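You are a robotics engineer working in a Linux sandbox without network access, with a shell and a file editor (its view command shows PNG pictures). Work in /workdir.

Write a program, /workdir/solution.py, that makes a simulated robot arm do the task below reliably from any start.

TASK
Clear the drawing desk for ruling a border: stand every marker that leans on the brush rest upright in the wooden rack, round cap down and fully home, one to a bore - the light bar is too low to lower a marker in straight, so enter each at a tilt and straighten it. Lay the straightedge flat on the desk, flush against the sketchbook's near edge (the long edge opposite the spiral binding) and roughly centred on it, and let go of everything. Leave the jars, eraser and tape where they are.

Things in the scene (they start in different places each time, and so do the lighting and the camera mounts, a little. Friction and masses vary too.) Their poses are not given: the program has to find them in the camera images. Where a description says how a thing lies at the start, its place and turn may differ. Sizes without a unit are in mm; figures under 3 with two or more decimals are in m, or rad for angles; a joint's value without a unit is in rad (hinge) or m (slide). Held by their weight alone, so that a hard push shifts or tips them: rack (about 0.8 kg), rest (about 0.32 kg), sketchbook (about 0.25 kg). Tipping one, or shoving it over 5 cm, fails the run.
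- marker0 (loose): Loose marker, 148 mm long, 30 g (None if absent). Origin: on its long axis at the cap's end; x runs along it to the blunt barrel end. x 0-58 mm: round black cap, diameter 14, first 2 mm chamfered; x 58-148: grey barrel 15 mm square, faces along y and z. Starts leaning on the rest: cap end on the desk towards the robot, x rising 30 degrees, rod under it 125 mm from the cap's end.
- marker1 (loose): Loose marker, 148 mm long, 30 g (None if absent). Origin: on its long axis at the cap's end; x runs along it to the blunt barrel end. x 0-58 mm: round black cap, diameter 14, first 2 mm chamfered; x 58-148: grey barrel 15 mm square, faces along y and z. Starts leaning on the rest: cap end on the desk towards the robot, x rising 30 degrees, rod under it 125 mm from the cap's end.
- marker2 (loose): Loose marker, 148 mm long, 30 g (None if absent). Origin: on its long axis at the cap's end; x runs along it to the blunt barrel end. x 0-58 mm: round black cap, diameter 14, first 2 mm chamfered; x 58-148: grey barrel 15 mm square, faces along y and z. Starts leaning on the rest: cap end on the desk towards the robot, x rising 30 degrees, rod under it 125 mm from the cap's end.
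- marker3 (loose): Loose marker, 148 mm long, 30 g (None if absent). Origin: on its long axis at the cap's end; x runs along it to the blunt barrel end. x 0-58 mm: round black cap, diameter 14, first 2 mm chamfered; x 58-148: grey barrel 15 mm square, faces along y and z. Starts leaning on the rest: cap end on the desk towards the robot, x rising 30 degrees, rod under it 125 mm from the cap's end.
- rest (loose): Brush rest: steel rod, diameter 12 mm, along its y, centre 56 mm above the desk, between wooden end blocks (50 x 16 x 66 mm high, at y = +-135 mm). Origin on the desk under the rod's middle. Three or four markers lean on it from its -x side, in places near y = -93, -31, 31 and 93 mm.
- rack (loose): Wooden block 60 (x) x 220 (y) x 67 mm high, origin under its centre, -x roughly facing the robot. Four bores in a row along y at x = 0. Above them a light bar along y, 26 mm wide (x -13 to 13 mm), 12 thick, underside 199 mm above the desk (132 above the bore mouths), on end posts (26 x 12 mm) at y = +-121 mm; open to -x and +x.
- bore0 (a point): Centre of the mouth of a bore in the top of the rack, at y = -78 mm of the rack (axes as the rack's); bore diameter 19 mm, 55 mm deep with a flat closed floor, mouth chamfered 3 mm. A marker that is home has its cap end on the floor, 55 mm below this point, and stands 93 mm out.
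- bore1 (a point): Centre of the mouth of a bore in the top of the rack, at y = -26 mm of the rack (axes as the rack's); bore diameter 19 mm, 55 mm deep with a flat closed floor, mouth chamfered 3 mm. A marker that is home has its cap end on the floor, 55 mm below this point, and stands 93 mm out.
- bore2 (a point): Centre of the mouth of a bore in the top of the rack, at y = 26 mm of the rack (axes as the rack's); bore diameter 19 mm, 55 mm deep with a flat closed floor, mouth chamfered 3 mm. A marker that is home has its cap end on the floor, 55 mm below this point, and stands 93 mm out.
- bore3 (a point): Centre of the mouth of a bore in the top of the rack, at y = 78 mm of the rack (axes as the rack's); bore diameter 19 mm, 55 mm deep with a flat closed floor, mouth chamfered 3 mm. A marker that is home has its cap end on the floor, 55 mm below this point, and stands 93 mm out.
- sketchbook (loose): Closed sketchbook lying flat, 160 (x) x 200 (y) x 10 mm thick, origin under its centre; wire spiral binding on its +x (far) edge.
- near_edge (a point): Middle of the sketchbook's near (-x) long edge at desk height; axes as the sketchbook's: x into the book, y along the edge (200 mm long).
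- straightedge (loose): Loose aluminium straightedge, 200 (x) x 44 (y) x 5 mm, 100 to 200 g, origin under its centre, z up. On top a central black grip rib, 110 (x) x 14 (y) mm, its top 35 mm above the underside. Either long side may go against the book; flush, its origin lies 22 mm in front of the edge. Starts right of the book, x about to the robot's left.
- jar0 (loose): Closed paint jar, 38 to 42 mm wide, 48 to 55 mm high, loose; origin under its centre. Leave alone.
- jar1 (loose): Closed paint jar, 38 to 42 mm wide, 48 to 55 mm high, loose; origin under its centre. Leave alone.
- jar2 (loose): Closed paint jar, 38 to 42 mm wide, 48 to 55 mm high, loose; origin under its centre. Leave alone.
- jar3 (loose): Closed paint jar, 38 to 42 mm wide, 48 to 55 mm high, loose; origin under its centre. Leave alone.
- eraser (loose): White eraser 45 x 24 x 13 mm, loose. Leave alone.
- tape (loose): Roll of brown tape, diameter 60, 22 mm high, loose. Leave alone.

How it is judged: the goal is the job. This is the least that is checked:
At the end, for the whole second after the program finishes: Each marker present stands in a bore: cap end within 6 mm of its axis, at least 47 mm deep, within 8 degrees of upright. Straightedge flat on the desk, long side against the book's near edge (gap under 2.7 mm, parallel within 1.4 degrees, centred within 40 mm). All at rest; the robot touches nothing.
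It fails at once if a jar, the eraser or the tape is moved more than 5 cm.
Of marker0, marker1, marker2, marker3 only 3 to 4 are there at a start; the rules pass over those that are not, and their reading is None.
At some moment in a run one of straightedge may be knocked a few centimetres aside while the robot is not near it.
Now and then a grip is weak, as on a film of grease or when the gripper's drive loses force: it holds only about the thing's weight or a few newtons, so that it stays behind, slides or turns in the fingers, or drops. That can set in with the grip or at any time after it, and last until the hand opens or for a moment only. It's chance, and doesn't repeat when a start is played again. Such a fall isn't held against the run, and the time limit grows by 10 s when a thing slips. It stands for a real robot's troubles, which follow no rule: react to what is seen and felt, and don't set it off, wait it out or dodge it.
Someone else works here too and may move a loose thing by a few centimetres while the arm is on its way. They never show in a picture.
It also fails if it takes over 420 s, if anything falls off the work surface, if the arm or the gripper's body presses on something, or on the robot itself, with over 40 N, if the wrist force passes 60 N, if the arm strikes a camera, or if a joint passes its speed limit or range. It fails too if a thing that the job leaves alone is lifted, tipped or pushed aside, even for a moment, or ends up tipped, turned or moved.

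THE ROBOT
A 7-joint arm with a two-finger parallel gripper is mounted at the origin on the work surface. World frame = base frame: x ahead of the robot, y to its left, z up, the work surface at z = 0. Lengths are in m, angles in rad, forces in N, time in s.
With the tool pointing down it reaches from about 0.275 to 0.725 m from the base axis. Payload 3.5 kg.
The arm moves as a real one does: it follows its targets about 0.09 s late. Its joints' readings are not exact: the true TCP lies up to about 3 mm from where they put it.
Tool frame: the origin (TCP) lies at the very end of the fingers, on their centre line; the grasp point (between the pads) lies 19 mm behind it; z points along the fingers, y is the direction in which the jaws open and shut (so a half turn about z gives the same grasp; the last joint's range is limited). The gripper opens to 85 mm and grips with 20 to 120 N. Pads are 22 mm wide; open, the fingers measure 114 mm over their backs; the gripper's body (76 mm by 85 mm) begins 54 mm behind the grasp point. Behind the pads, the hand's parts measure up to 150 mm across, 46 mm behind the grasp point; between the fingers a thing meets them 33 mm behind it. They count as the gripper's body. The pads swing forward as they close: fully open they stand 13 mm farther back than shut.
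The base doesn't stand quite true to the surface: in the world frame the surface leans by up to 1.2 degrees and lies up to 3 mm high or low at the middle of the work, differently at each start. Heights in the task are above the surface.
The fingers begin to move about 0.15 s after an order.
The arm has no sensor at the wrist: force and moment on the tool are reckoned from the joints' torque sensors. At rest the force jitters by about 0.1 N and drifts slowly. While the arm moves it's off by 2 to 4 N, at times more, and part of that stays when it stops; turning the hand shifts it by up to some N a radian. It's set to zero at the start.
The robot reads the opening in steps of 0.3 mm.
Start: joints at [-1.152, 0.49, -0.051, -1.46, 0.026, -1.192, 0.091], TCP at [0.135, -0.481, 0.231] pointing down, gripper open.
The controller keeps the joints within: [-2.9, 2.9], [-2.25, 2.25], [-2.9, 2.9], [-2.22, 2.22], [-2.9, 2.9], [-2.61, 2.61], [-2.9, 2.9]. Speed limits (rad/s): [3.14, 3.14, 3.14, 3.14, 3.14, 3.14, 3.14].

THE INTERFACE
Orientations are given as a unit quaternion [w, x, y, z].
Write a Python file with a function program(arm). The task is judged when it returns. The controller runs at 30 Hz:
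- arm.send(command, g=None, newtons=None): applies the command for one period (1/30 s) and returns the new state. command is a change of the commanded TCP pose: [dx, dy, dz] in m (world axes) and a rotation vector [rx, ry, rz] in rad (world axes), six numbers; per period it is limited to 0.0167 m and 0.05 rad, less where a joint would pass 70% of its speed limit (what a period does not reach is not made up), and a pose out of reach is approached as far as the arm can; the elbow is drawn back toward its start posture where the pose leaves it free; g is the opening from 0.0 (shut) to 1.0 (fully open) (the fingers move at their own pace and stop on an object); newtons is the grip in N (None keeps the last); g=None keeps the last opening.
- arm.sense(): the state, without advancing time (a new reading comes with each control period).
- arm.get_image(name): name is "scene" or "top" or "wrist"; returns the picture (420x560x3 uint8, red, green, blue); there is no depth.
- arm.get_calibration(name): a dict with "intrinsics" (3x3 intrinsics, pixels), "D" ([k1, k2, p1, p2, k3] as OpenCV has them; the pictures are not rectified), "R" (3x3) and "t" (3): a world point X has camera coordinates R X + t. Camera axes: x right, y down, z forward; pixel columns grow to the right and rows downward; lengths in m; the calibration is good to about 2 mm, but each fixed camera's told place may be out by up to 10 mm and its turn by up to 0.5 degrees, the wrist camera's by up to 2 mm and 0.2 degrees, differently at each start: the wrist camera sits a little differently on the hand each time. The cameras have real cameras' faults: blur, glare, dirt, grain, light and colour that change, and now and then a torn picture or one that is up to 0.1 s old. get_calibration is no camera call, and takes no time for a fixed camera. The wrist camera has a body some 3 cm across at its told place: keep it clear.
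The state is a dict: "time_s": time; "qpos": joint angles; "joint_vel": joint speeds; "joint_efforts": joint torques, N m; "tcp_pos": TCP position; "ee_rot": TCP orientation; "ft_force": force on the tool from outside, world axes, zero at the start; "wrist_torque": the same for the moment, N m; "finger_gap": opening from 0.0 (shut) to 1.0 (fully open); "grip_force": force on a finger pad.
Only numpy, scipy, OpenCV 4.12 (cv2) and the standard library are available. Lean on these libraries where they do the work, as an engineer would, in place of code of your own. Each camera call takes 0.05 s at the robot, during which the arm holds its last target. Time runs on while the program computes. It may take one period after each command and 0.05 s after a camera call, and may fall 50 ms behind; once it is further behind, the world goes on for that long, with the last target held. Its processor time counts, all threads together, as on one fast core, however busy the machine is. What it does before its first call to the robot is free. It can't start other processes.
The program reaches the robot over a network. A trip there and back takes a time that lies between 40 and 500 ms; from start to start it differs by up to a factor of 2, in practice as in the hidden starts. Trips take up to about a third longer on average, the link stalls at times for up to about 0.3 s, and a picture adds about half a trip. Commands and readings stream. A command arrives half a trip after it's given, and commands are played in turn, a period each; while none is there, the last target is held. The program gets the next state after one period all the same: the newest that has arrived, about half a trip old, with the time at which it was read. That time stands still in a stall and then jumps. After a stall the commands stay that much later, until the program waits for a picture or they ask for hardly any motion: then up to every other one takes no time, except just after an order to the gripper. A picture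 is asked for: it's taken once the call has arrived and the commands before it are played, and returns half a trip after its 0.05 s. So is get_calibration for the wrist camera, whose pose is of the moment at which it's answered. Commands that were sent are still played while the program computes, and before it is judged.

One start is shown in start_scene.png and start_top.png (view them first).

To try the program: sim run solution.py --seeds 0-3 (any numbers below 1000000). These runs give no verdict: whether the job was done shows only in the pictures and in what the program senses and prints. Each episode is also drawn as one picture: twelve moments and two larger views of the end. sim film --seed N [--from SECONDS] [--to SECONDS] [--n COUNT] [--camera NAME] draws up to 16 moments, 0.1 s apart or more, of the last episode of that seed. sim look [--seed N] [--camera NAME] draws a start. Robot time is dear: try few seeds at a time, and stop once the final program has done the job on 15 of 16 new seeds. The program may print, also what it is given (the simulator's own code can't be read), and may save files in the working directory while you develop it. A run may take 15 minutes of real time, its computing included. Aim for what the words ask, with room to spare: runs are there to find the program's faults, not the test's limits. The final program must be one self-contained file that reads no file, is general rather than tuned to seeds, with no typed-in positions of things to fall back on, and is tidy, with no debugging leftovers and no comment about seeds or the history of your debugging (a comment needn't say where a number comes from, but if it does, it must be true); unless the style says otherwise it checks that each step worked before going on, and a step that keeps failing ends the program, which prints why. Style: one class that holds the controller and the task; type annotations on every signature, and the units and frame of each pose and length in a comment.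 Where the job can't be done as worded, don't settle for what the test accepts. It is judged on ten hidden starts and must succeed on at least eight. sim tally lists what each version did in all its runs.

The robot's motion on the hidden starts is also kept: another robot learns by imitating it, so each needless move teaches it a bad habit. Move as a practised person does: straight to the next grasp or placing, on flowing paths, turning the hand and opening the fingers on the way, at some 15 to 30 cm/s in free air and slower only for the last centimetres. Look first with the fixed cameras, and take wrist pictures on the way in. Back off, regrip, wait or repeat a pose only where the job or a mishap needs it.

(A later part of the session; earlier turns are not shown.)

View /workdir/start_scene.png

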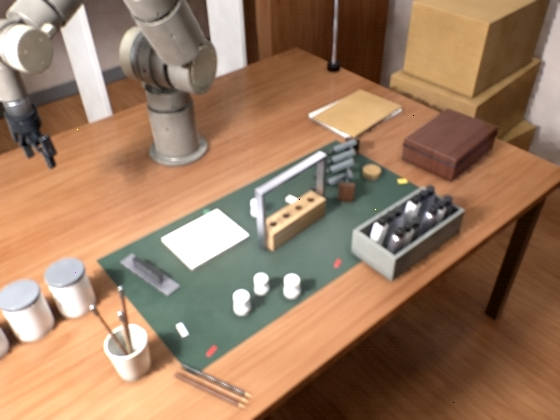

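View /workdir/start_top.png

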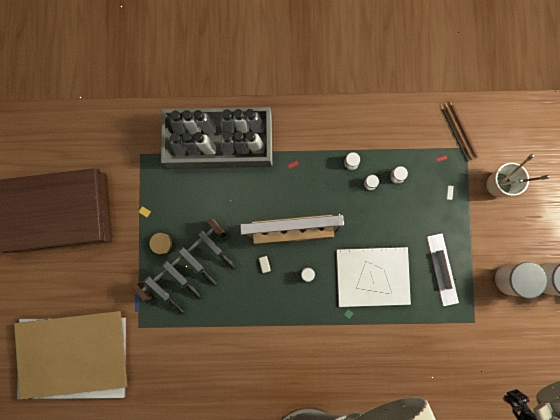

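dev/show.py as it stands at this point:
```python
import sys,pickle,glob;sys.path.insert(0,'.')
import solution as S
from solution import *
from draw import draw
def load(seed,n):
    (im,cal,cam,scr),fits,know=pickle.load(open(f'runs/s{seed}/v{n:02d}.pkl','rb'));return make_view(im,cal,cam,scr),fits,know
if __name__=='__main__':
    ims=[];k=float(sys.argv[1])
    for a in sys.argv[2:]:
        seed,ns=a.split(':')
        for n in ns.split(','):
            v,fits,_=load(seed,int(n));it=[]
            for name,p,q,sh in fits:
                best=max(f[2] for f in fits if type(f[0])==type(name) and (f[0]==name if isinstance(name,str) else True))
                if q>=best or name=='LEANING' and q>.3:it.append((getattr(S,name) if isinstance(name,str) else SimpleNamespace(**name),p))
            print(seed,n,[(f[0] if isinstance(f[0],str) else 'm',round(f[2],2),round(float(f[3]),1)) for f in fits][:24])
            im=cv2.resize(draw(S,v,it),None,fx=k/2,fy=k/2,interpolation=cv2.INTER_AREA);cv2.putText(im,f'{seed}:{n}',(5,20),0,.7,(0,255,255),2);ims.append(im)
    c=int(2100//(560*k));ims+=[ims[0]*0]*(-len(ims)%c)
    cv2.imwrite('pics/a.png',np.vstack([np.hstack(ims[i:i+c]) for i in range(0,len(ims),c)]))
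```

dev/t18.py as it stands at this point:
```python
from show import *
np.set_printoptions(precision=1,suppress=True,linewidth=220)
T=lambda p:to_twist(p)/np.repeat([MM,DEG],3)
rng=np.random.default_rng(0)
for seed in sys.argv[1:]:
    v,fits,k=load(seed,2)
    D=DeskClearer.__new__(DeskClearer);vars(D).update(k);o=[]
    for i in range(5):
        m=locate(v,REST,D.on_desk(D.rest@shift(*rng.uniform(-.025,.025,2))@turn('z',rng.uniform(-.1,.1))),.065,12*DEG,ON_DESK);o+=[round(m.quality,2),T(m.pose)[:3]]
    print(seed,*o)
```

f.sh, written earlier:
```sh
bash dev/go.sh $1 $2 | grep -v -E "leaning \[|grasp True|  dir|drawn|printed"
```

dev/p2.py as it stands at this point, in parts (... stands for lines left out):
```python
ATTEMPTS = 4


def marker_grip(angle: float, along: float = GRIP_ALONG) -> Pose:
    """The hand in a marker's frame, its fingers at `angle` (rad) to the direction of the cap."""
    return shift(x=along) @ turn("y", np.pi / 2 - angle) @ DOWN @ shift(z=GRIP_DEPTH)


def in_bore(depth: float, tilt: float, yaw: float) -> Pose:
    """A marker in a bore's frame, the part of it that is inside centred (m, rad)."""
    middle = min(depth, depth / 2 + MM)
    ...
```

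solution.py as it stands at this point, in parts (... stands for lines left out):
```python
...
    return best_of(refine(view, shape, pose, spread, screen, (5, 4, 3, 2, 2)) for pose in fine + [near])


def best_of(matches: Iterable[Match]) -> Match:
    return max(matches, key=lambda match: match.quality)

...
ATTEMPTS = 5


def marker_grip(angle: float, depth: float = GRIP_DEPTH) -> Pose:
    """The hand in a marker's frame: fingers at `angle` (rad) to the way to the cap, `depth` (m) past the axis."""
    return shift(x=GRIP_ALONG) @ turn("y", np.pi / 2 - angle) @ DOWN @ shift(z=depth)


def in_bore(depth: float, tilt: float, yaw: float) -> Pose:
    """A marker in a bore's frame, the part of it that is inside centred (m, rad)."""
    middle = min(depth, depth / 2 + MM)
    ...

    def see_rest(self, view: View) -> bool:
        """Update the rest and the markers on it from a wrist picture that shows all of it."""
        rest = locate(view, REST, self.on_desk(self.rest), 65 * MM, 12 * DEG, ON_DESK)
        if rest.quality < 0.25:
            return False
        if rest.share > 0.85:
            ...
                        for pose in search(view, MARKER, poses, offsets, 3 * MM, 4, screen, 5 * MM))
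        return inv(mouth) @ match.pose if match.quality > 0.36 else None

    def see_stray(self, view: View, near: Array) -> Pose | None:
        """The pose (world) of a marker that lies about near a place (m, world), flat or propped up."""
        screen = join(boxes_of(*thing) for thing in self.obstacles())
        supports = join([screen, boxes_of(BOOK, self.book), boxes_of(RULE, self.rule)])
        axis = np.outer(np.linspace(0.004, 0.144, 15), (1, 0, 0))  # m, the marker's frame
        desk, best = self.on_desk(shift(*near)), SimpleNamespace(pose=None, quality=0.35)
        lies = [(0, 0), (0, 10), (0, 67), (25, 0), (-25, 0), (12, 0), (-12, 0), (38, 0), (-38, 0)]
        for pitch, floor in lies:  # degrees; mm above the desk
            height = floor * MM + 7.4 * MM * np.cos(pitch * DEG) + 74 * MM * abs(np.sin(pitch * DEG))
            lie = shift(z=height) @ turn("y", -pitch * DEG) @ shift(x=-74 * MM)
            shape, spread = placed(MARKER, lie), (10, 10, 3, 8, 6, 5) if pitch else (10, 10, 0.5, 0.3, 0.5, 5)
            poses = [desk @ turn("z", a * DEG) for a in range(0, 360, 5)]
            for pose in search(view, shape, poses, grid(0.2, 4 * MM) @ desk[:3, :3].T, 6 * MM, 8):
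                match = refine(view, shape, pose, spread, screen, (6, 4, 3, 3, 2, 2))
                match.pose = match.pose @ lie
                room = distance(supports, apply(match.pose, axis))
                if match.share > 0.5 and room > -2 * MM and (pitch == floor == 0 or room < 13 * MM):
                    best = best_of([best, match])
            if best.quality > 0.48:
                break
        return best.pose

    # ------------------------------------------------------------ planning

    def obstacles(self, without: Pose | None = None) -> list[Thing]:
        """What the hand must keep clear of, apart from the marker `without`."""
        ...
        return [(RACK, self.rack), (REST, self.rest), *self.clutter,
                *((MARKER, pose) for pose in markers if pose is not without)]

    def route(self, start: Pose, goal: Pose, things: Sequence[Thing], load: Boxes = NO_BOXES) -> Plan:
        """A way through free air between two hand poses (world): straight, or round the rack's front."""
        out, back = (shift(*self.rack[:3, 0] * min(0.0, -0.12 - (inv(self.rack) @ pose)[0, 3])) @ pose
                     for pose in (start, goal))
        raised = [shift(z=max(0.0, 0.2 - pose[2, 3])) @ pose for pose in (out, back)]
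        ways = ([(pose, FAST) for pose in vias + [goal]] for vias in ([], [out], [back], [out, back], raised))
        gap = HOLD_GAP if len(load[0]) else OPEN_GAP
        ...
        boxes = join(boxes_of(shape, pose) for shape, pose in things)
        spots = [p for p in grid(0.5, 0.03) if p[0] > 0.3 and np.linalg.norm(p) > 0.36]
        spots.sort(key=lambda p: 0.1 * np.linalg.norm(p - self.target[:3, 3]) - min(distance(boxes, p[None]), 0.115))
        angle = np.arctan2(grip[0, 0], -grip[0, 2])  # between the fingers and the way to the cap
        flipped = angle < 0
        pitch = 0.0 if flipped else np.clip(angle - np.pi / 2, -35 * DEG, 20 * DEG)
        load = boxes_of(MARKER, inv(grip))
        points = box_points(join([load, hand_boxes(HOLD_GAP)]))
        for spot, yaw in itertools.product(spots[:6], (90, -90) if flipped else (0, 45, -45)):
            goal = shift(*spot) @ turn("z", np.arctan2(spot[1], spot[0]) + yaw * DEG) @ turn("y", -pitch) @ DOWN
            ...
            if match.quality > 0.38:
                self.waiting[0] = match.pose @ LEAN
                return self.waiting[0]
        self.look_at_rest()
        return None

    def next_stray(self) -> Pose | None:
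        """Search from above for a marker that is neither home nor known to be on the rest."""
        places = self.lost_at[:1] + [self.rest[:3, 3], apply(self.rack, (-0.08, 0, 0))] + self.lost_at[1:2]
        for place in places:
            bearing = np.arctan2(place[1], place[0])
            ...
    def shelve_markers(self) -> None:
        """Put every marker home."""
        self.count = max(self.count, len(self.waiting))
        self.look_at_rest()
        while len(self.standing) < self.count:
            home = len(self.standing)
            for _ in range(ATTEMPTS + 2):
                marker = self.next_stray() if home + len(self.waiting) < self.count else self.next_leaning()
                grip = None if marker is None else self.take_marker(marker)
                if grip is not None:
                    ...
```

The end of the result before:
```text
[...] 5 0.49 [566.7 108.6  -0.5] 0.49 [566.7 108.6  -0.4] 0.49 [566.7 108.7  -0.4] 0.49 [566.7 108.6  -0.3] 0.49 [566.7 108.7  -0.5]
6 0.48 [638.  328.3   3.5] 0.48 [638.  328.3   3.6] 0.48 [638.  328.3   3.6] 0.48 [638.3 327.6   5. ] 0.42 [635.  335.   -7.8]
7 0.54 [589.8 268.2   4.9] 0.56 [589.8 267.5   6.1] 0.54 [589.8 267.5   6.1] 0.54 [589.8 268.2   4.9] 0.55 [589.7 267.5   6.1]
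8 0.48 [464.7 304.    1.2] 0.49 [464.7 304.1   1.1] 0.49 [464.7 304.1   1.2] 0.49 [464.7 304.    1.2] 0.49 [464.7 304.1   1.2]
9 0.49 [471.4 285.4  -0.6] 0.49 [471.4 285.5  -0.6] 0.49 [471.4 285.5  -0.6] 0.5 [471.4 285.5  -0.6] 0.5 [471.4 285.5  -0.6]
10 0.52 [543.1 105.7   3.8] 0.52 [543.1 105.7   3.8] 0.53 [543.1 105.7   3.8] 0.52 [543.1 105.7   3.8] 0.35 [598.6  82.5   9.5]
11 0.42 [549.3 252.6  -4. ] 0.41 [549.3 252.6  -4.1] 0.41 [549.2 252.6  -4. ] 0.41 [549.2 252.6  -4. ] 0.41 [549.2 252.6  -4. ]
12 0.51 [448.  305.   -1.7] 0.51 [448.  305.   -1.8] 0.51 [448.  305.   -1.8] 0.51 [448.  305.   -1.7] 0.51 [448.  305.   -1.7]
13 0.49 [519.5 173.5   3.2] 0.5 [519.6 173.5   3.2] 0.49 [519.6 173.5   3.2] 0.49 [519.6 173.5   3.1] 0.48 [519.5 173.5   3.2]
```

```bash
cd /workdir && export OMP_NUM_THREADS=1 OPENBLAS_NUM_THREADS=1; cat > dev/t18.py <<'E'
from show import *
import time
np.set_printoptions(precision=1,suppress=True,linewidth=220)
T=lambda p:to_twist(p)/np.repeat([MM,DEG],3)
rng=np.random.default_rng(0)
for seed in sys.argv[1:]:
    v,fits,k=load(seed,2)
    D=DeskClearer.__new__(DeskClearer);vars(D).update(k);o=[]
    for i in range(10):
        t=time.process_time()
        m=locate(v,REST_TOP,D.on_desk(D.rest@shift(*rng.uniform(-.025,.025,2))@turn('z',rng.uniform(-.1,.1))),.065,12*DEG,FIXED_HEIGHT)
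        m=locate(v,REST,m.pose,.009,2.5*DEG,ON_DESK);o+=[(m.quality*100,*T(m.pose)[:3])];t=time.process_time()-t
    o=np.array(o);print(seed,o[:,0],o[:,3],np.ptp(o[:,1:3],axis=0),round(t,2))
E
python3 dev/t18.py 0 2 3 4 5 6 7 8 9 10 11 12 13
```

```text
0 [54.8 55.2 55.3 55.1 55.5 55.3 55.4 55.  55.1 55.3] [6.5 6.5 6.5 6.5 6.5 6.5 6.5 6.5 6.5 6.5] [0.1 0. ] 0.19
2 [50.1 49.2 49.4 49.9 49.9 50.  49.6 50.  49.9 49.8] [1.2 1.2 1.2 1.2 1.2 1.2 1.2 1.2 1.2 1.2] [0.1 0. ] 0.2
3 [54.5 53.8 53.2 54.4 52.6 53.5 55.1 54.3 54.  54.2] [-2.3 -2.3 -2.3 -2.3 -0.7 -2.3 -2.3 -2.3 -2.2 -2.3] [0.3 0.9] 0.17
4 [54.9 54.9 55.2 55.1 55.1 54.9 55.5 54.6 55.3 54.7] [1.6 1.7 1.7 1.7 1.6 1.6 1.7 1.6 1.6 1.6] [0.1 0. ] 0.18
5 [49.5 49.3 49.4 48.9 49.  49.  49.1 49.6 49.  49. ] [-0.4 -0.2 -0.4 -0.5 -0.5 -0.4 -0.4 -0.4 -0.5 -0.4] [0.1 0.2] 0.18
6 [47.8 47.4 48.  48.1 48.  48.2 48.3 48.7 47.8 47.6] [4.9 4.9 3.5 5.  3.5 3.5 3.5 3.5 4.9 5. ] [0.3 0.8] 0.18
7 [55.6 55.5 55.3 54.8 55.1 54.8 54.1 54.8 54.3 54.5] [6.1 6.1 6.1 6.1 6.1 6.1 6.1 6.1 6.1 6.1] [0.1 0. ] 0.18
8 [48.5 49.6 48.  48.3 48.7 49.4 48.7 48.6 48.5 49.3] [1.2 1.2 1.2 1.2 1.3 1.2 1.3 1.3 1.2 1.2] [0.2 0. ] 0.17
9 [49.  49.8 49.6 49.3 49.6 48.9 48.8 49.7 49.4 48.8] [-0.6 -0.6 -0.5 -0.5 -0.5 -0.5 -0.6 -0.6 -0.5 -0.5] [0. 0.] 0.22
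10 [52.2 51.7 53.  52.  52.  51.8 52.3 52.5 51.8 52.2] [3.8 3.8 2.4 2.5 2.5 2.5 3.7 2.4 2.5 3.8] [0.2 0.8] 0.19
11 [41.  41.3 41.5 41.2 41.2 40.7 41.6 41.  41.2 40.5] [-4. -4. -4. -4. -4. -4. -4. -4. -4. -4.] [0.1 0. ] 0.19
12 [51.3 51.4 51.  51.3 51.2 51.3 51.4 51.6 51.4 50.9] [-1.7 -1.7 -1.7 -1.8 -1.7 -1.8 -1.8 -1.8 -1.8 -1.8] [0. 0.] 0.17
13 [49.7 49.6 49.1 49.4 48.5 48.8 49.3 49.4 49.1 49.3] [3.1 3.1 3.2 3.2 3.2 3.2 3.1 3.2 3.2 3.2] [0.1 0. ] 0.21
```

```bash
cd /workdir && export OMP_NUM_THREADS=1 OPENBLAS_NUM_THREADS=1; cat > dev/e34.py <<'E'
exec(open('dev/ed.py').read())
rep('''        rest = locate(view, REST, self.on_desk(self.rest), 65 * MM, 12 * DEG, ON_DESK)
''','''        rough = locate(view, REST_TOP, self.on_desk(self.rest), 65 * MM, 12 * DEG, FIXED_HEIGHT)
        rest = locate(view, REST, rough.pose, 9 * MM, 2.5 * DEG, ON_DESK)
''')
save()
E
python3 dev/e34.py; cat > dev/inj1.py <<'E'
_B=Dev
class Dev(_B):
    drop=None;nc=0;ne=0;nr=0
    def step(self,pose,gap=None):
        if self.drop is not None:
            self.drop-=1
            if self.drop==0:gap=0.024;self.say('INJECT drop')
            if self.drop==-9:gap=0.0;self.drop=None
        super().step(pose,gap)
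    def carry(self,legs):
        rule=len(self.standing)>=self.count
        self.nc+=1;self.nr+=rule
        if self.nc==1 or rule and self.nr==1:self.drop=int(len(trajectory(self.target,legs))*(0.3+0.5*((abs(self.lens['t'][0])*1e5)%1)))
        return super().carry(legs)
    def enter(self,plan,grip):
        self.ne+=1
        if self.ne==2:self.drop=int(len(trajectory(self.target,plan.legs))*(0.35+0.35*((abs(self.lens['t'][1])*1e5)%1)))
        return super().enter(plan,grip)
E
bash dev/f.sh 14-16 dev/inj1.py | cut -c1-190
```

```text
seed 14: ran (30.82 s, 16.35 s of it while the program computed)
  peaks (forces smoothed over 0.04 s; joint_speed as a share of its limit): {'wrist_N': 6.52, 'joint_speed': 0.54}; upsets: ['straightedge knocked at 21.6 s']
      10.4 v3 INJECT drop
      11.4 v3 move False dF [5.8 3.1 8.1] gap 0.3
    A marker has slipped out of the fingers.
      13.7 v4 stray None [0.96 0.86 0.85 0.84 0.84 0.78]
      22.7 v5 stray (array([0.533, 0.275, 0.005]), array([-0.16 , -0.987,  0.003])) [0.71 0.7  0.69 0.64 0.63 0.59]
       low margin take_marker picks -1.39
       low margin take_marker picks -1.42
      29.1 v5 Stopped a marker lies where the hand cannot get at it
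seed 15: ran (24.95 s, 10.07 s of it while the program computed)
  peaks (forces smoothed over 0.04 s; joint_speed as a share of its limit): {'wrist_N': 5.81, 'joint_speed': 0.61}
      12.2 v3 INJECT drop
      13.7 v4 held SLIP [  2.4   3.  -11.4   0.  -28.9   0. ] [-0.    0.03  0.42  0.38  0.36  0.51]
      13.7 v4 rack True [-4.4 -5.3  1.6  0.2 -0.2 -0.4] [0.81 0.33 0.55 0.55 0.8  0.8  0.53]
    A marker has slipped out of the fingers.
      16.3 v5 stray (array([0.579, 0.09 , 0.004]), array([ 0.687, -0.328,  0.649])) [0.89 0.67 0.64 0.57 0.54 0.51]
       low margin take_marker picks -2.81
       low margin take_marker picks -1.88
      23.3 v5 Stopped a marker lies where the hand cannot get at it
seed 16: ran (19.32 s, 4.08 s of it while the program computed)
  peaks (forces smoothed over 0.04 s; joint_speed as a share of its limit): {'wrist_N': 5.36, 'joint_speed': 0.58}; upsets: ['rack was moved 20 mm at 8.8 s']
      11.9 v3 INJECT drop
      13.0 v3 move False dF [4.7 5.5 7.6] gap 0.0
    A marker has slipped out of the fingers.
      16.1 v4 stray (array([0.554, 0.169, 0.019]), array([ 0.967,  0.255, -0.002])) [0.65 0.42 0.37 0.35 0.34 0.34]
       low margin take_marker picks -8.22
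       low margin take_marker picks -1.55
      17.6 v4 Stopped a marker lies where the hand cannot get at it
3 run
```

```bash
cd /workdir && export OMP_NUM_THREADS=1 OPENBLAS_NUM_THREADS=1; cat > dev/t19.py <<'E'
from show import *
ims=[]
for a in sys.argv[1:]:
  seed,n=map(int,a.split(':'));v,fits,k=load(seed,n)
  D=DeskClearer.__new__(DeskClearer);vars(D).update(k)
  h=[f for f in fits if not isinstance(f[0],str)];h.sort(key=lambda f:-f[2])
  print(a,[(round(f[2],2),round(f[3],2)) for f in h[:8]])
  ims.append(draw(S,v,[(SimpleNamespace(**f[0]),f[1]) for f in h[:1]]))
ims+=[ims[0]*0]*(len(ims)%2)
cv2.imwrite('pics/a.png',cv2.resize(np.vstack([np.hstack(ims[i:i+2]) for i in range(0,len(ims),2)]),None,fx=.85,fy=.85,interpolation=cv2.INTER_AREA))
E
python3 dev/t19.py 14:4 14:5 15:5 16:4
```

View /workdir/pics/a.png

```text
14:4 [(0.96, np.float64(0.45)), (0.86, np.float64(0.45)), (0.85, np.float64(0.45)), (0.84, np.float64(0.45)), (0.84, np.float64(0.4)), (0.78, np.float64(0.27)), (0.71, np.float64(0.3)), (0.71, np.float64(0.46))]
14:5 [(0.71, np.float64(0.38)), (0.7, np.float64(0.88)), (0.69, np.float64(0.52)), (0.64, np.float64(0.57)), (0.63, np.float64(0.57)), (0.59, np.float64(0.63)), (0.59, np.float64(0.39)), (0.58, np.float64(0.67))]
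15:5 [(0.89, np.float64(0.05)), (0.67, np.float64(0.28)), (0.64, np.float64(0.28)), (0.57, np.float64(0.27)), (0.54, np.float64(0.9)), (0.51, np.float64(0.29)), (0.46, np.float64(0.35)), (0.45, np.float64(0.66))]
16:4 [(0.65, np.float64(0.85)), (0.42, np.float64(0.86)), (0.37, np.float64(1.0)), (0.35, np.float64(1.0)), (0.34, np.float64(1.0)), (0.34, np.float64(1.0)), (0.33, np.float64(1.0)), (0.29, np.float64(0.89))]
```

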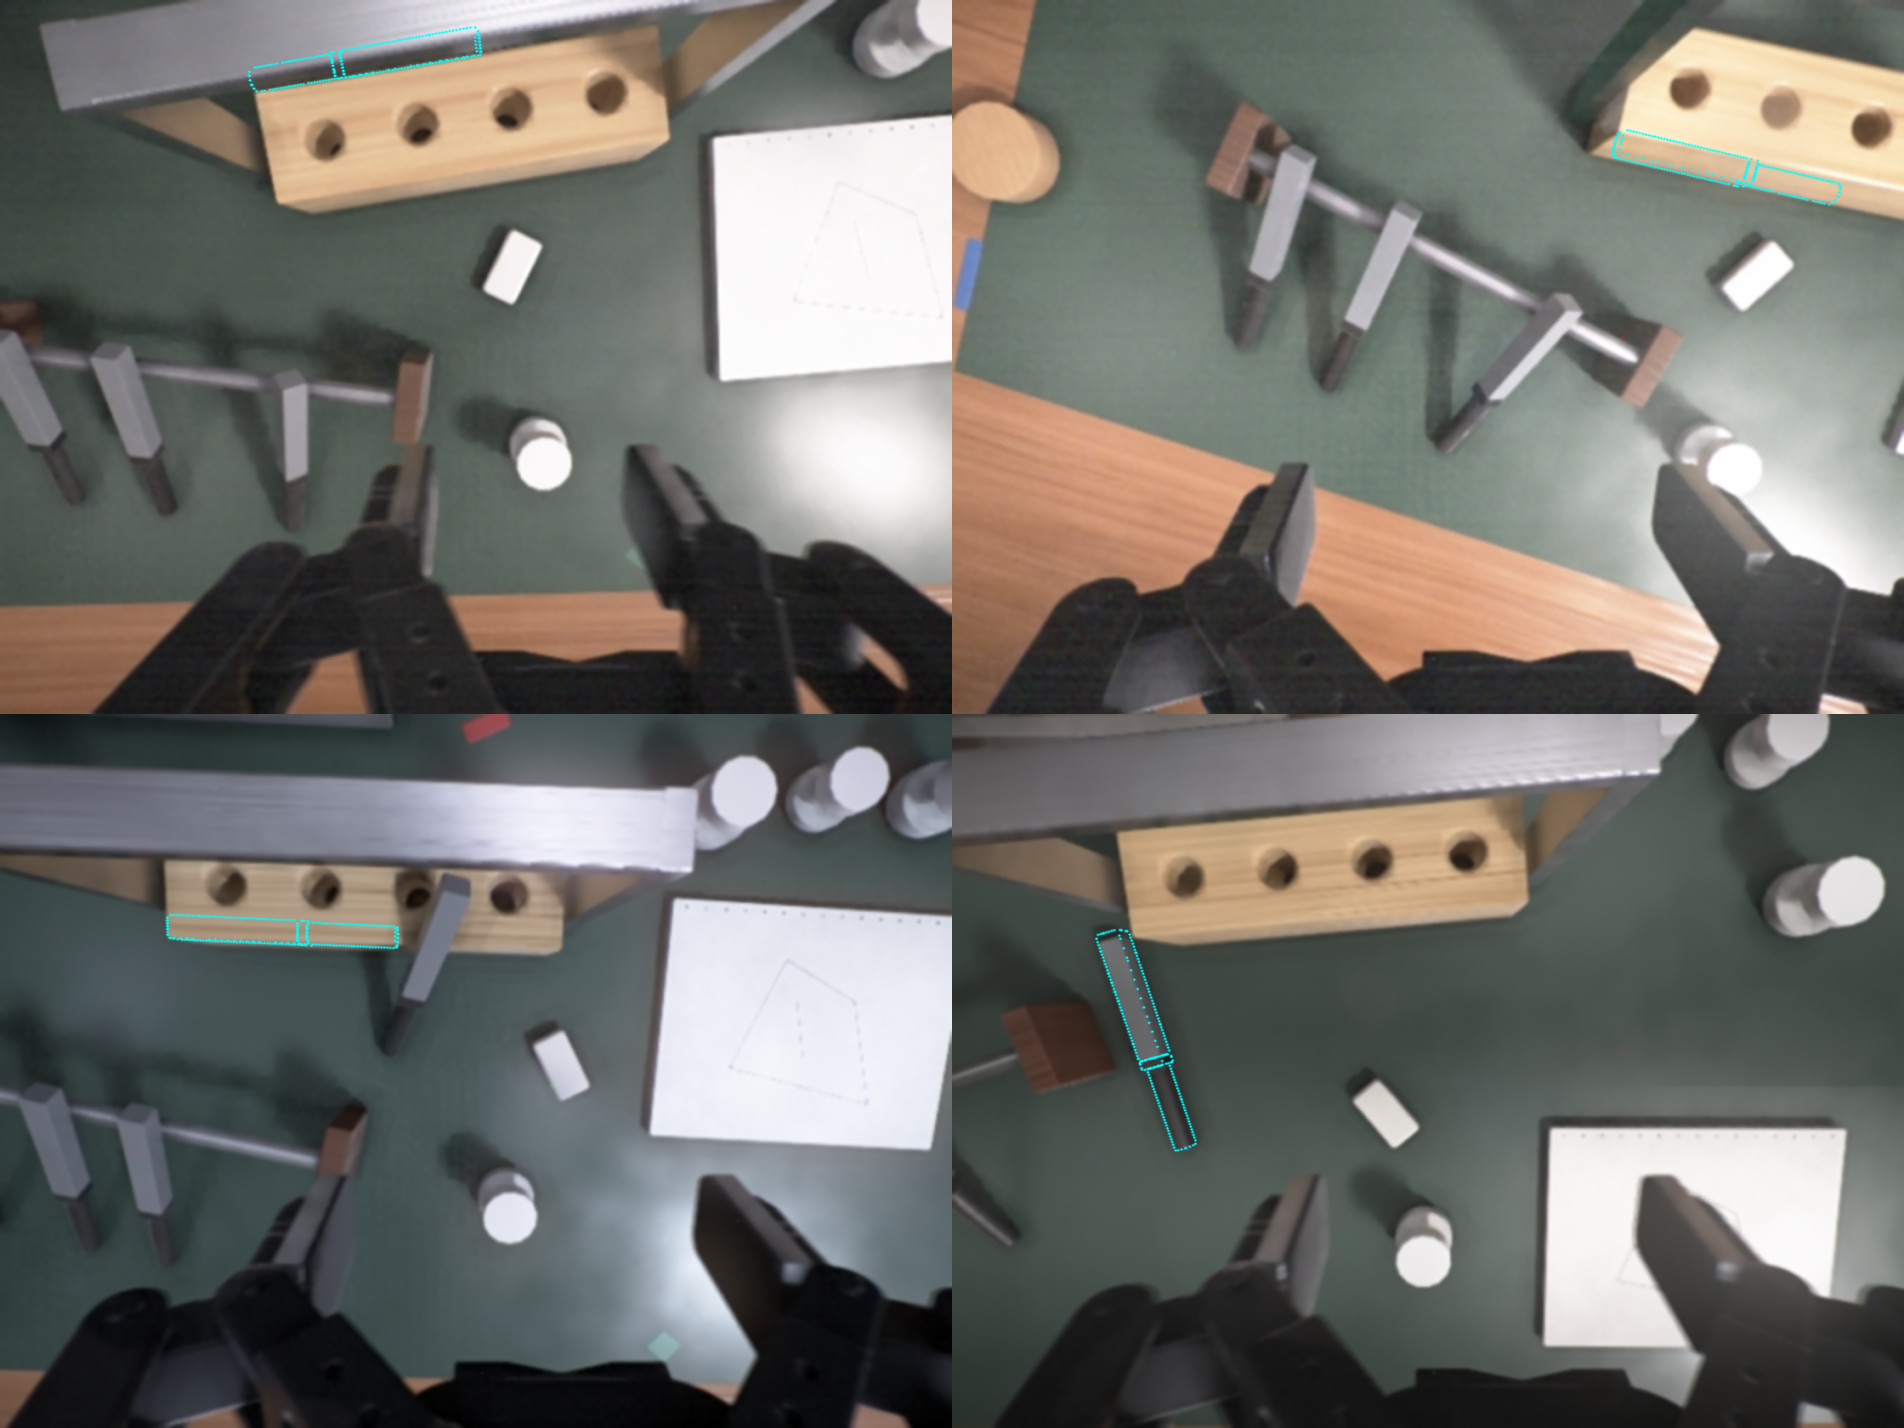

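```bash
cd /workdir && export OMP_NUM_THREADS=1 OPENBLAS_NUM_THREADS=1; grep -c "^seed" dev/all.log; grep -c "gone weak" dev/all.log; grep -B2 "slipped out" dev/all.log | cut -c1-150 | head -70; sed -n '/def picks/,/def layings/p;/def next_stray/,/def lose_marker/p;/def take_marker/,/def depth_in_bore/p' solution.py; sim tally | tail -30
```

```text
62
7
      32.3 v11 grasp True gap 14.1 N 24 pitch -30 w 2 n 3
      33.3 v11 move False dF [1.7 1.5 2.4] gap 0.0
    A marker has slipped out of the fingers.
--
     115.4 v42 grasp True gap 14.1 N 24 pitch -30 w 2 n 3
     116.3 v42 move False dF [2.  1.3 4.1] gap 0.0
    A marker has slipped out of the fingers.
--
      18.4 v5 grasp True gap 14.4 N 26 pitch 0 w 2 n 3
      19.4 v5 move False dF [3.4 2.3 4.9] gap 0.3
    A marker has slipped out of the fingers.
--
      25.6 v6 grasp True gap 14.4 N 26 pitch 0 w 2 n 3
      26.6 v6 move False dF [2.4 2.  3.9] gap 0.3
    A marker has slipped out of the fingers.
--
      10.4 v3 INJECT drop
      11.4 v3 move False dF [5.8 3.1 8.1] gap 0.3
    A marker has slipped out of the fingers.
--
      13.7 v4 held SLIP [  2.4   3.  -11.4   0.  -28.9   0. ] [-0.    0.03  0.42  0.38  0.36  0.51]
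      13.7 v4 rack True [-4.4 -5.3  1.6  0.2 -0.2 -0.4] [0.81 0.33 0.55 0.55 0.8  0.8  0.53]
    A marker has slipped out of the fingers.
--
      11.9 v3 INJECT drop
      13.0 v3 move False dF [4.7 5.5 7.6] gap 0.0
    A marker has slipped out of the fingers.
    def picks(self, marker: Pose, angles: Sequence[float], for_rack: bool) -> Iterator[Plan]:
        """Ways to take a marker (world) at `angles` (degrees), if `for_rack` so that it can be put home."""
        things = self.obstacles(marker)
        marker = marker @ turn("x", -np.arctan2(marker[2, 1], marker[2, 2]))  # the pads will square it up
        height = apply(inv(self.on_desk(marker)) @ marker, (GRIP_ALONG, 0, 0))[2]
        for angle in angles:
            axes = (marker @ marker_grip(angle * DEG))[2, :3]
            depth = min(GRIP_DEPTH, (height - 2.5 * MM - 11 * MM * abs(axes[0])) / max(-axes[2], 0.1))
            grip = marker_grip(angle * DEG, depth)
            if angle == -90:  # the hand the other way round
                grip = marker_grip(np.pi / 2, min(GRIP_DEPTH, height - 2.5 * MM)) @ turn("z", np.pi)
            goal = marker @ grip
            legs, up = approach(goal), lift(goal, max(0.03, 0.135 - goal[2, 3]))
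            if self.target[2, 3] > 0.17:  # turn the hand before it gets down among the things
                legs.insert(0, (shift(z=max(0.0, 0.15 - legs[0][0][2, 3])) @ legs[0][0], FAST))
            path = trajectory(self.target, legs + up)
            rehearsal = rehearse(self.state["qpos"], path)
            plan = SimpleNamespace(margin=min(rehearsal.room / ROOM, clearance(path, OPEN_GAP, things) / CLEAR),
                                   grip=grip, legs=legs, lift=up, yaw=None)
            if for_rack and plan.margin > -0.5:
                entry = first_good(self.entries(path[-1], rehearsal.joints, grip, things, True))
                plan.margin, plan.yaw = min(plan.margin, entry.margin), entry.yaw
            yield plan

    def layings(self, grip: Pose) -> Iterator[Plan]:
    def next_stray(self) -> Pose | None:
        """Search from above for a marker that is neither home nor known to be on the rest."""
        places = self.lost_at[:1] + [self.rest[:3, 3], apply(self.rack, (-0.08, 0, 0))] + self.lost_at[1:2]
        for place in places:
            bearing = np.arctan2(place[1], place[0])
            reach = np.clip(np.hypot(*place[:2]) - 0.06, 0.36, 0.62)
            start = self.departure[-1][0] if self.departure else self.target
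            self.departure.append((shift(z=max(0.0, 0.17 - start[2, 3])) @ start, FAST))
            self.travel(turn("z", bearing) @ shift(reach, 0, 0.25) @ turn("y", -10 * DEG) @ DOWN, FULL_GAP)
            view = self.wrist_view()
            if outline(view, REST, self.rest, NO_BOXES).share > 0.85:
                self.see_rest(view)
            if len(self.standing) + len(self.waiting) >= self.count:
                return None
            marker = self.see_stray(view, apply(turn("z", bearing), (reach + 0.04, 0, 0)))
            if marker is not None:
                self.step(self.target, OPEN_GAP)
                return marker
        raise RuntimeError("a marker is missing and cannot be found on the desk")

    def lose_marker(self) -> None:
    def take_marker(self, marker: Pose) -> Pose | None:
        """Take a marker (world) to the rack's lookout; returns the hand's pose in its frame."""
        plan = first_good(self.picks(marker, (60, 54, 66, 48, 72, 78), True))
        if plan.yaw is None or plan.margin <= -0.5:
            plan = first_good(self.picks(marker, (75, 90, -90, 60, 105), False))
        if plan.margin <= -0.5:
            raise RuntimeError("a marker lies where the hand cannot get at it")
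        onward = [] if plan.yaw is None else first_good(
            self.route(plan.lift[-1][0], self.rack_lookout(plan.grip, plan.yaw, height), self.obstacles(marker),
                       boxes_of(MARKER, inv(plan.grip))) for height in LOOKOUT_HEIGHTS).legs
        if not self.grasp(plan.legs):
            return None
        others = [pose for pose in self.waiting if pose is not marker]
        if not self.carry(plan.lift + onward):
            self.lose_marker()
            if np.linalg.norm((self.lost_at[0] - plan.legs[-1][0][:3, 3])[:2]) > 0.015:  # else it has stayed put
                self.waiting = others
            return None
        self.waiting = others
        if plan.yaw is None:
            self.set_down(plan.grip)
            return None
        return plan.grip

    def depth_in_bore(self, grip: Pose) -> float:
versions 1-2: 3 runs
version 3, dev/explore.py: 1 runs, on seeds 1; peak wrist force 1 N, highest fall 0 mm, largest shift of a thing to be left alone 0 mm
version 4, dev/grab.py: 16 runs, on seeds 2-17; peak wrist force 0 N, highest fall 0 mm, largest shift of a thing to be left alone 0 mm
version 5, dev/limit.py: 1 runs, on seeds 0; peak wrist force 1 N, highest fall 0 mm, largest shift of a thing to be left alone 0 mm
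version 6, dev/run.py: 1 runs, on seeds 1; peak wrist force 7 N, highest fall 0 mm, largest shift of a thing to be left alone 0 mm
version 7, dev/run.py: 1 runs, on seeds 1; peak wrist force 7 N, highest fall 0 mm, largest shift of a thing to be left alone 0 mm
version 8, dev/run.py: 4 runs, on seeds 9-12; peak wrist force 62 N, highest fall 17 mm, largest shift of a thing to be left alone 16 mm
version 9, dev/run.py: 4 runs, on seeds 9-12; peak wrist force 18 N, highest fall 1 mm, largest shift of a thing to be left alone 0 mm
version 10, dev/run.py: 6 runs, on seeds 2-7; peak wrist force 68 N, highest fall 20 mm, largest shift of a thing to be left alone 8 mm
version 11, dev/run.py: 3 runs, on seeds 3-5; peak wrist force 26 N, highest fall 8 mm, largest shift of a thing to be left alone 0 mm
version 12, dev/run.py: 4 runs, on seeds 0,6-8; peak wrist force 37 N, highest fall 1 mm, largest shift of a thing to be left alone 0 mm
version 13, dev/run.py: 5 runs, on seeds 0,6-7,12-13; peak wrist force 61 N, highest fall 8 mm, largest shift of a thing to be left alone 0 mm
version 14, dev/run.py: 3 runs, on seeds 14-16; peak wrist force 6 N, highest fall 76 mm, largest shift of a thing to be left alone 0 mm
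The program as it stands hasn't run.
```

```bash
cd /workdir && export OMP_NUM_THREADS=1 OPENBLAS_NUM_THREADS=1; cp solution.py dev/v3.py; cat > dev/e35.py <<'E'
exec(open('dev/ed.py').read())
rep('''def best_of(matches''','''def blank_out(view: View, things: Iterable[Thing]) -> None:
    """Keep the edges of known things out of all further searches in this picture."""
    mask = np.ones(view.image.shape[:2], np.uint8)
    for shape, pose in things:
        for pixel in outline(view, shape, pose, None, 600).pixels:
            cv2.circle(mask, np.clip([pixel.real, pixel.imag], -9, 999).astype(int).tolist(), 3, 0, -1)
    for blur in (1.0, 2.0, 3.0):
        edge_fields(view, blur)[:] *= mask


def has_marker_colours(view: View, pose: Pose) -> bool:
    """Whether the picture shows a dark cap and a lighter, grey barrel on a marker at `pose` (world)."""
    colours = []
    for start, end in ((0.008, 0.052), (0.07, 0.14)):  # m along the marker
        at = project(view, apply(pose, np.outer(np.linspace(start, end, 12), (1, 0, 0))))[None]
        colours.append(np.median(cv2.remap(view.image, np.float32(at.real), np.float32(at.imag), cv2.INTER_LINEAR)[0], 0))
    cap, barrel = colours
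    return cap.mean() < 0.82 * barrel.mean() and np.ptp(barrel) < 0.25 * barrel.mean()


def best_of(matches''')
between("    def see_stray(","    # ------------------------------------------------------------ planning",'''    def see_stray(self, view: View, near: Array) -> Pose | None:
        """The pose (world) of a marker that lies about near a place (m, world), flat or propped up."""
        known = self.obstacles() + [(BOOK, self.book), (RULE, self.rule)]
        blank_out(view, known)
        screen, supports = (join(boxes_of(*thing) for thing in things) for things in (self.obstacles(), known))
        desk, best = self.on_desk(shift(*near)), SimpleNamespace(pose=None, quality=0.33)
        lies = [(0, 0), (30, 0), (-30, 0), (0, 10), (0, 67), (12, 0), (-12, 0), (45, 0), (-45, 0)]
        for pitch, floor in lies:  # degrees; mm above the desk
            height = floor * MM + 7.4 * MM * np.cos(pitch * DEG) + 74 * MM * abs(np.sin(pitch * DEG))
            lie = shift(z=height) @ turn("y", -pitch * DEG) @ shift(x=-74 * MM)
            shape, spread = placed(MARKER, lie), (10, 10, 2, 8, 6, 5) if pitch else (10, 10, 0.5, 0.3, 0.5, 5)
            poses = [desk @ turn("z", a * DEG) for a in range(0, 360, 5)]
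            for pose in search(view, shape, poses, grid(0.22, 4 * MM) @ desk[:3, :3].T, 6 * MM, 8):
                match = refine(view, shape, pose, spread, screen, (6, 4, 3, 3, 2, 2))
                match.pose = match.pose @ lie
                axis = apply(match.pose, np.outer(np.linspace(0.004, 0.144, 15), (1, 0, 0)))
                borne = pitch == floor == 0 or distance(supports, axis if pitch else axis[7:8]) < 13 * MM
                if match.share > 0.5 and borne and distance(supports, axis) > 0 and has_marker_colours(view, match.pose):
                    best = best_of([best, match])
            if best.quality > 0.5:
                break
        return best.pose

''')
between("def marker_grip(","def in_bore",'''def marker_grip(angle: float, along: float = GRIP_ALONG) -> Pose:
    """The hand in a marker's frame, `along` (m) it, with the fingers at `angle` (rad) to the way to the cap."""
    return shift(x=along) @ turn("y", np.pi / 2 - angle) @ DOWN @ shift(z=GRIP_DEPTH)


''')
between("    def picks(","    def layings",'''    def picks(self, marker: Pose, grips: Iterable[Pose], for_rack: bool) -> Iterator[Plan]:
        """Ways to take a marker (world) with the hand at one of `grips` in its frame, or as much short of
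        that as the desk demands; if `for_rack`, so that it can be put home."""
        things, fingers = self.obstacles(marker), box_points(hand_boxes(HOLD_GAP))
        marker = marker @ turn("x", -np.arctan2(marker[2, 1], marker[2, 2]))  # the pads will square it up
        for grip in grips:
            lowest = apply(inv(self.on_desk(marker)) @ marker @ grip, fingers)[:, 2].min()
            short = max(0.0, 2.5 * MM - lowest) / max(-(marker @ grip)[2, 2], 0.1)
            grip = grip @ shift(z=-short)
            goal = marker @ grip
            if short > GRIP_DEPTH + 3 * MM or clearance(goal[None], OPEN_GAP, things) < -CLEAR / 2:
                continue
            legs, up = approach(goal), lift(goal, max(0.03, 0.135 - goal[2, 3]))
            up[-1] = self.before_rack(up[-1][0]) if (inv(self.rack) @ goal)[1, 3] ** 2 < 0.03 else up[-1][0], FAST
            if self.target[2, 3] > 0.17:  # turn the hand before it gets down among the things
                above = shift(z=max(0.0, 0.15 - legs[0][0][2, 3])) @ legs[0][0]
                legs = self.route(self.target, self.before_rack(above), things).legs + legs
            path = trajectory(self.target, legs + up)
            rehearsal = rehearse(self.state["qpos"], path)
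            plan = SimpleNamespace(margin=min(rehearsal.room / ROOM, clearance(path, OPEN_GAP, things) / CLEAR),
                                   grip=grip, legs=legs, lift=up, yaw=None)
            if for_rack and plan.margin > -0.5:
                entry = first_good(self.entries(path[-1], rehearsal.joints, grip, things, True))
                plan.margin, plan.yaw = min(plan.margin, entry.margin), entry.yaw
            yield plan

''')
rep('''            up[-1] = self.before_rack(up[-1][0]) if (inv(self.rack) @ goal)[1, 3] ** 2 < 0.03 else up[-1][0], FAST
''','''            up[-1] = self.before_rack(up[-1][0]), FAST
''')
between("        out, back = (shift(*self.rack[:3, 0]","        raised = [","        out, back = (shift(*self.rack[:3, 0] * min(0.0, -0.12 - (inv(self.rack) @ pose)[0, 3])) @ pose\n                     for pose in (start, goal))\n")
rep('''    def route(self''','''    def before_rack(self, pose: Pose) -> Pose:
        """A hand pose (world), drawn back as far as it needs to be to clear the rack's light bar."""
        x, y = (inv(self.rack) @ pose)[:2, 3]
        return shift(*self.rack[:3, 0] * min(0.0, -0.12 - x)) @ pose if abs(y) < 0.19 else pose

    def route(self''')
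between("        plan = first_good(self.picks(marker, (60,","        if plan.margin <= -0.5:\n            raise",'''        plan = first_good(self.picks(marker, (marker_grip(angle * DEG) for angle in (60, 54, 66, 48, 72, 78)), True))
        if plan.margin <= -0.5:  # any grip will do to move it to a free patch
            grips = (marker_grip(angle * DEG, along * MM) @ turn("z", half_turn) for along, angle, half_turn
                     in itertools.product((80, 45, 115, 20, 135), (75, 90, 60, 105, 45, 120, 30), (0, np.pi)))
            plan = first_good(self.picks(marker, grips, False))
''')
between("            view = self.wrist_view()\n            if outline(view, REST","    def lose_marker",'''            view = self.wrist_view()
            if outline(view, RACK, self.rack, NO_BOXES).share > 0.5:
                self.see_rack(view)
            marker = self.see_stray(view, apply(turn("z", bearing), (reach + 0.05, 0, 0)))
            if marker is not None:
                self.step(self.target, OPEN_GAP)
                return marker
        if self.lost_at or self.count == 3:
            raise RuntimeError("a marker is missing and cannot be found on the desk")
        self.count -= 1  # the top picture showed one too many
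        return None

''')
rep('''        self.look_at_rest()
        return None

    def next_stray''','''        self.look_at_rest()
        if self.waiting and np.linalg.norm((self.waiting[0] - base @ LEAN)[:3, 3]) < 6 * MM:
            self.lost_at.insert(0, self.waiting.pop(0)[:3, 3])  # it lies there askew
        return None

    def next_stray''')
between("        angle = np.arctan2(grip[0, 0], -grip[0, 2])","        load = boxes_of(MARKER, inv(grip))\n        points",'''        flipped = grip[0, 0] < 0  # the wrist camera is on the cap's side
        slant = np.arcsin(-grip[0, 2])  # of the fingers towards the cap, from square to the marker
        pitch = np.clip(slant if flipped else -slant, -35 * DEG, 20 * DEG)  # lays the marker about level
''')
save()
E
grep -n "angle = np.arctan2(grip" -A3 solution.py; python3 - <<'E'
import sys;sys.path.insert(0,'.')
from solution import *
for a in (60,90,105):
    g=marker_grip(a*DEG);ang=np.arctan2(g[0,0],-g[0,2]);print(a,ang/DEG,np.arcsin(-g[0,2])/DEG,(ang-np.pi/2)/DEG,g[0,0])
E
python3 dev/e35.py; cat > dev/t20.py <<'E'
from show import *
import time
np.set_printoptions(precision=3,suppress=True,linewidth=220)
ims=[]
for a in sys.argv[1:]:
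  seed,n=map(int,a.split(':'));v,fits,k=load(seed,n)
  D=DeskClearer.__new__(DeskClearer);vars(D).update(k);t=time.process_time()
  if outline(v, RACK, D.rack, NO_BOXES).share > 0.5:print(D.see_rack(v))
  h=D.hand()[:3,3];m=D.see_stray(v,h*[1,1,0]*(1+.05/np.hypot(*h[:2])));print(a,None if m is None else (m[:3,3],m[:3,0]),round(time.process_time()-t,1))
  ims.append(draw(S,v,[(MARKER,m)] if m is not None else []))
  if m is not None:
    t=time.process_time();p=first_good(D.picks(m,(marker_grip(x*DEG) for x in (60,54,66,48,72,78)),True));print(' rack',p.margin)
    if p.margin<=-.5:
        grips = (marker_grip(angle * DEG, along * MM) @ turn("z", half_turn) for along, angle, half_turn in itertools.product((80, 45, 115, 20, 135), (75, 90, 60, 105, 45, 120, 30), (0, np.pi)))
        p=first_good(D.picks(m,grips,False));print(' any',p.margin,getattr(p,'grip',np.eye(4))[[0,2]].ravel())
    print(' t',round(time.process_time()-t,1))
ims+=[ims[0]*0]*(-len(ims)%3)
cv2.imwrite('pics/a.png',cv2.resize(np.vstack([np.hstack(ims[i:i+3]) for i in range(0,len(ims),3)]),None,fx=.6,fy=.6,interpolation=cv2.INTER_AREA))
E
python3 dev/t20.py 14:4 14:5 15:5 16:4 0:8 0:13 6:9 3:5 3:7
```

View /workdir/pics/a.png

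```text
942:        angle = np.arctan2(grip[0, 0], -grip[0, 2])  # between the fingers and the way to the cap
943-        flipped = angle < 0
944-        pitch = 0.0 if flipped else np.clip(angle - np.pi / 2, -35 * DEG, 20 * DEG)
945-        load = boxes_of(MARKER, inv(grip))
60 59.99999999999999 30.000000000000004 -30.000000000000004 0.8660254037844386
90 90.0 -0.0 0.0 1.0
105 105.0 -15.000000000000009 15.000000000000009 0.9659258262890682
True
14:4 None 8.1
14:5 None 8.4
True
15:5 (array([0.584, 0.087, 0.009]), array([ 0.669, -0.32 ,  0.671])) 8.5
 rack -inf
 any 2.749573517954135 [ 0.966  0.    -0.259  0.042 -0.259  0.    -0.966 -0.012]
 t 0.1
True
16:4 (array([ 0.561, -0.229,  0.011]), array([0.12 , 0.871, 0.476])) 8.4
 rack 2.325000882586255
 t 0.1
0:8 (array([0.355, 0.092, 0.006]), array([ 0.497,  0.868, -0.   ])) 0.8
 rack 2.717440873970271
 t 0.1
0:13 (array([0.365, 0.093, 0.007]), array([0.418, 0.908, 0.001])) 1.0
 rack 4.649620143832356
 t 0.1
6:9 (array([0.423, 0.099, 0.011]), array([ 0.477,  0.879, -0.005])) 0.9
 rack 2.28381191811291
 t 0.1
3:5 (array([0.286, 0.028, 0.004]), array([1.   , 0.009, 0.013])) 0.9
 rack 2.9630586783642316
 t 0.1
3:7 (array([0.279, 0.021, 0.003]), array([0.993, 0.114, 0.019])) 1.0
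 rack 2.959473918766653
 t 0.1
```

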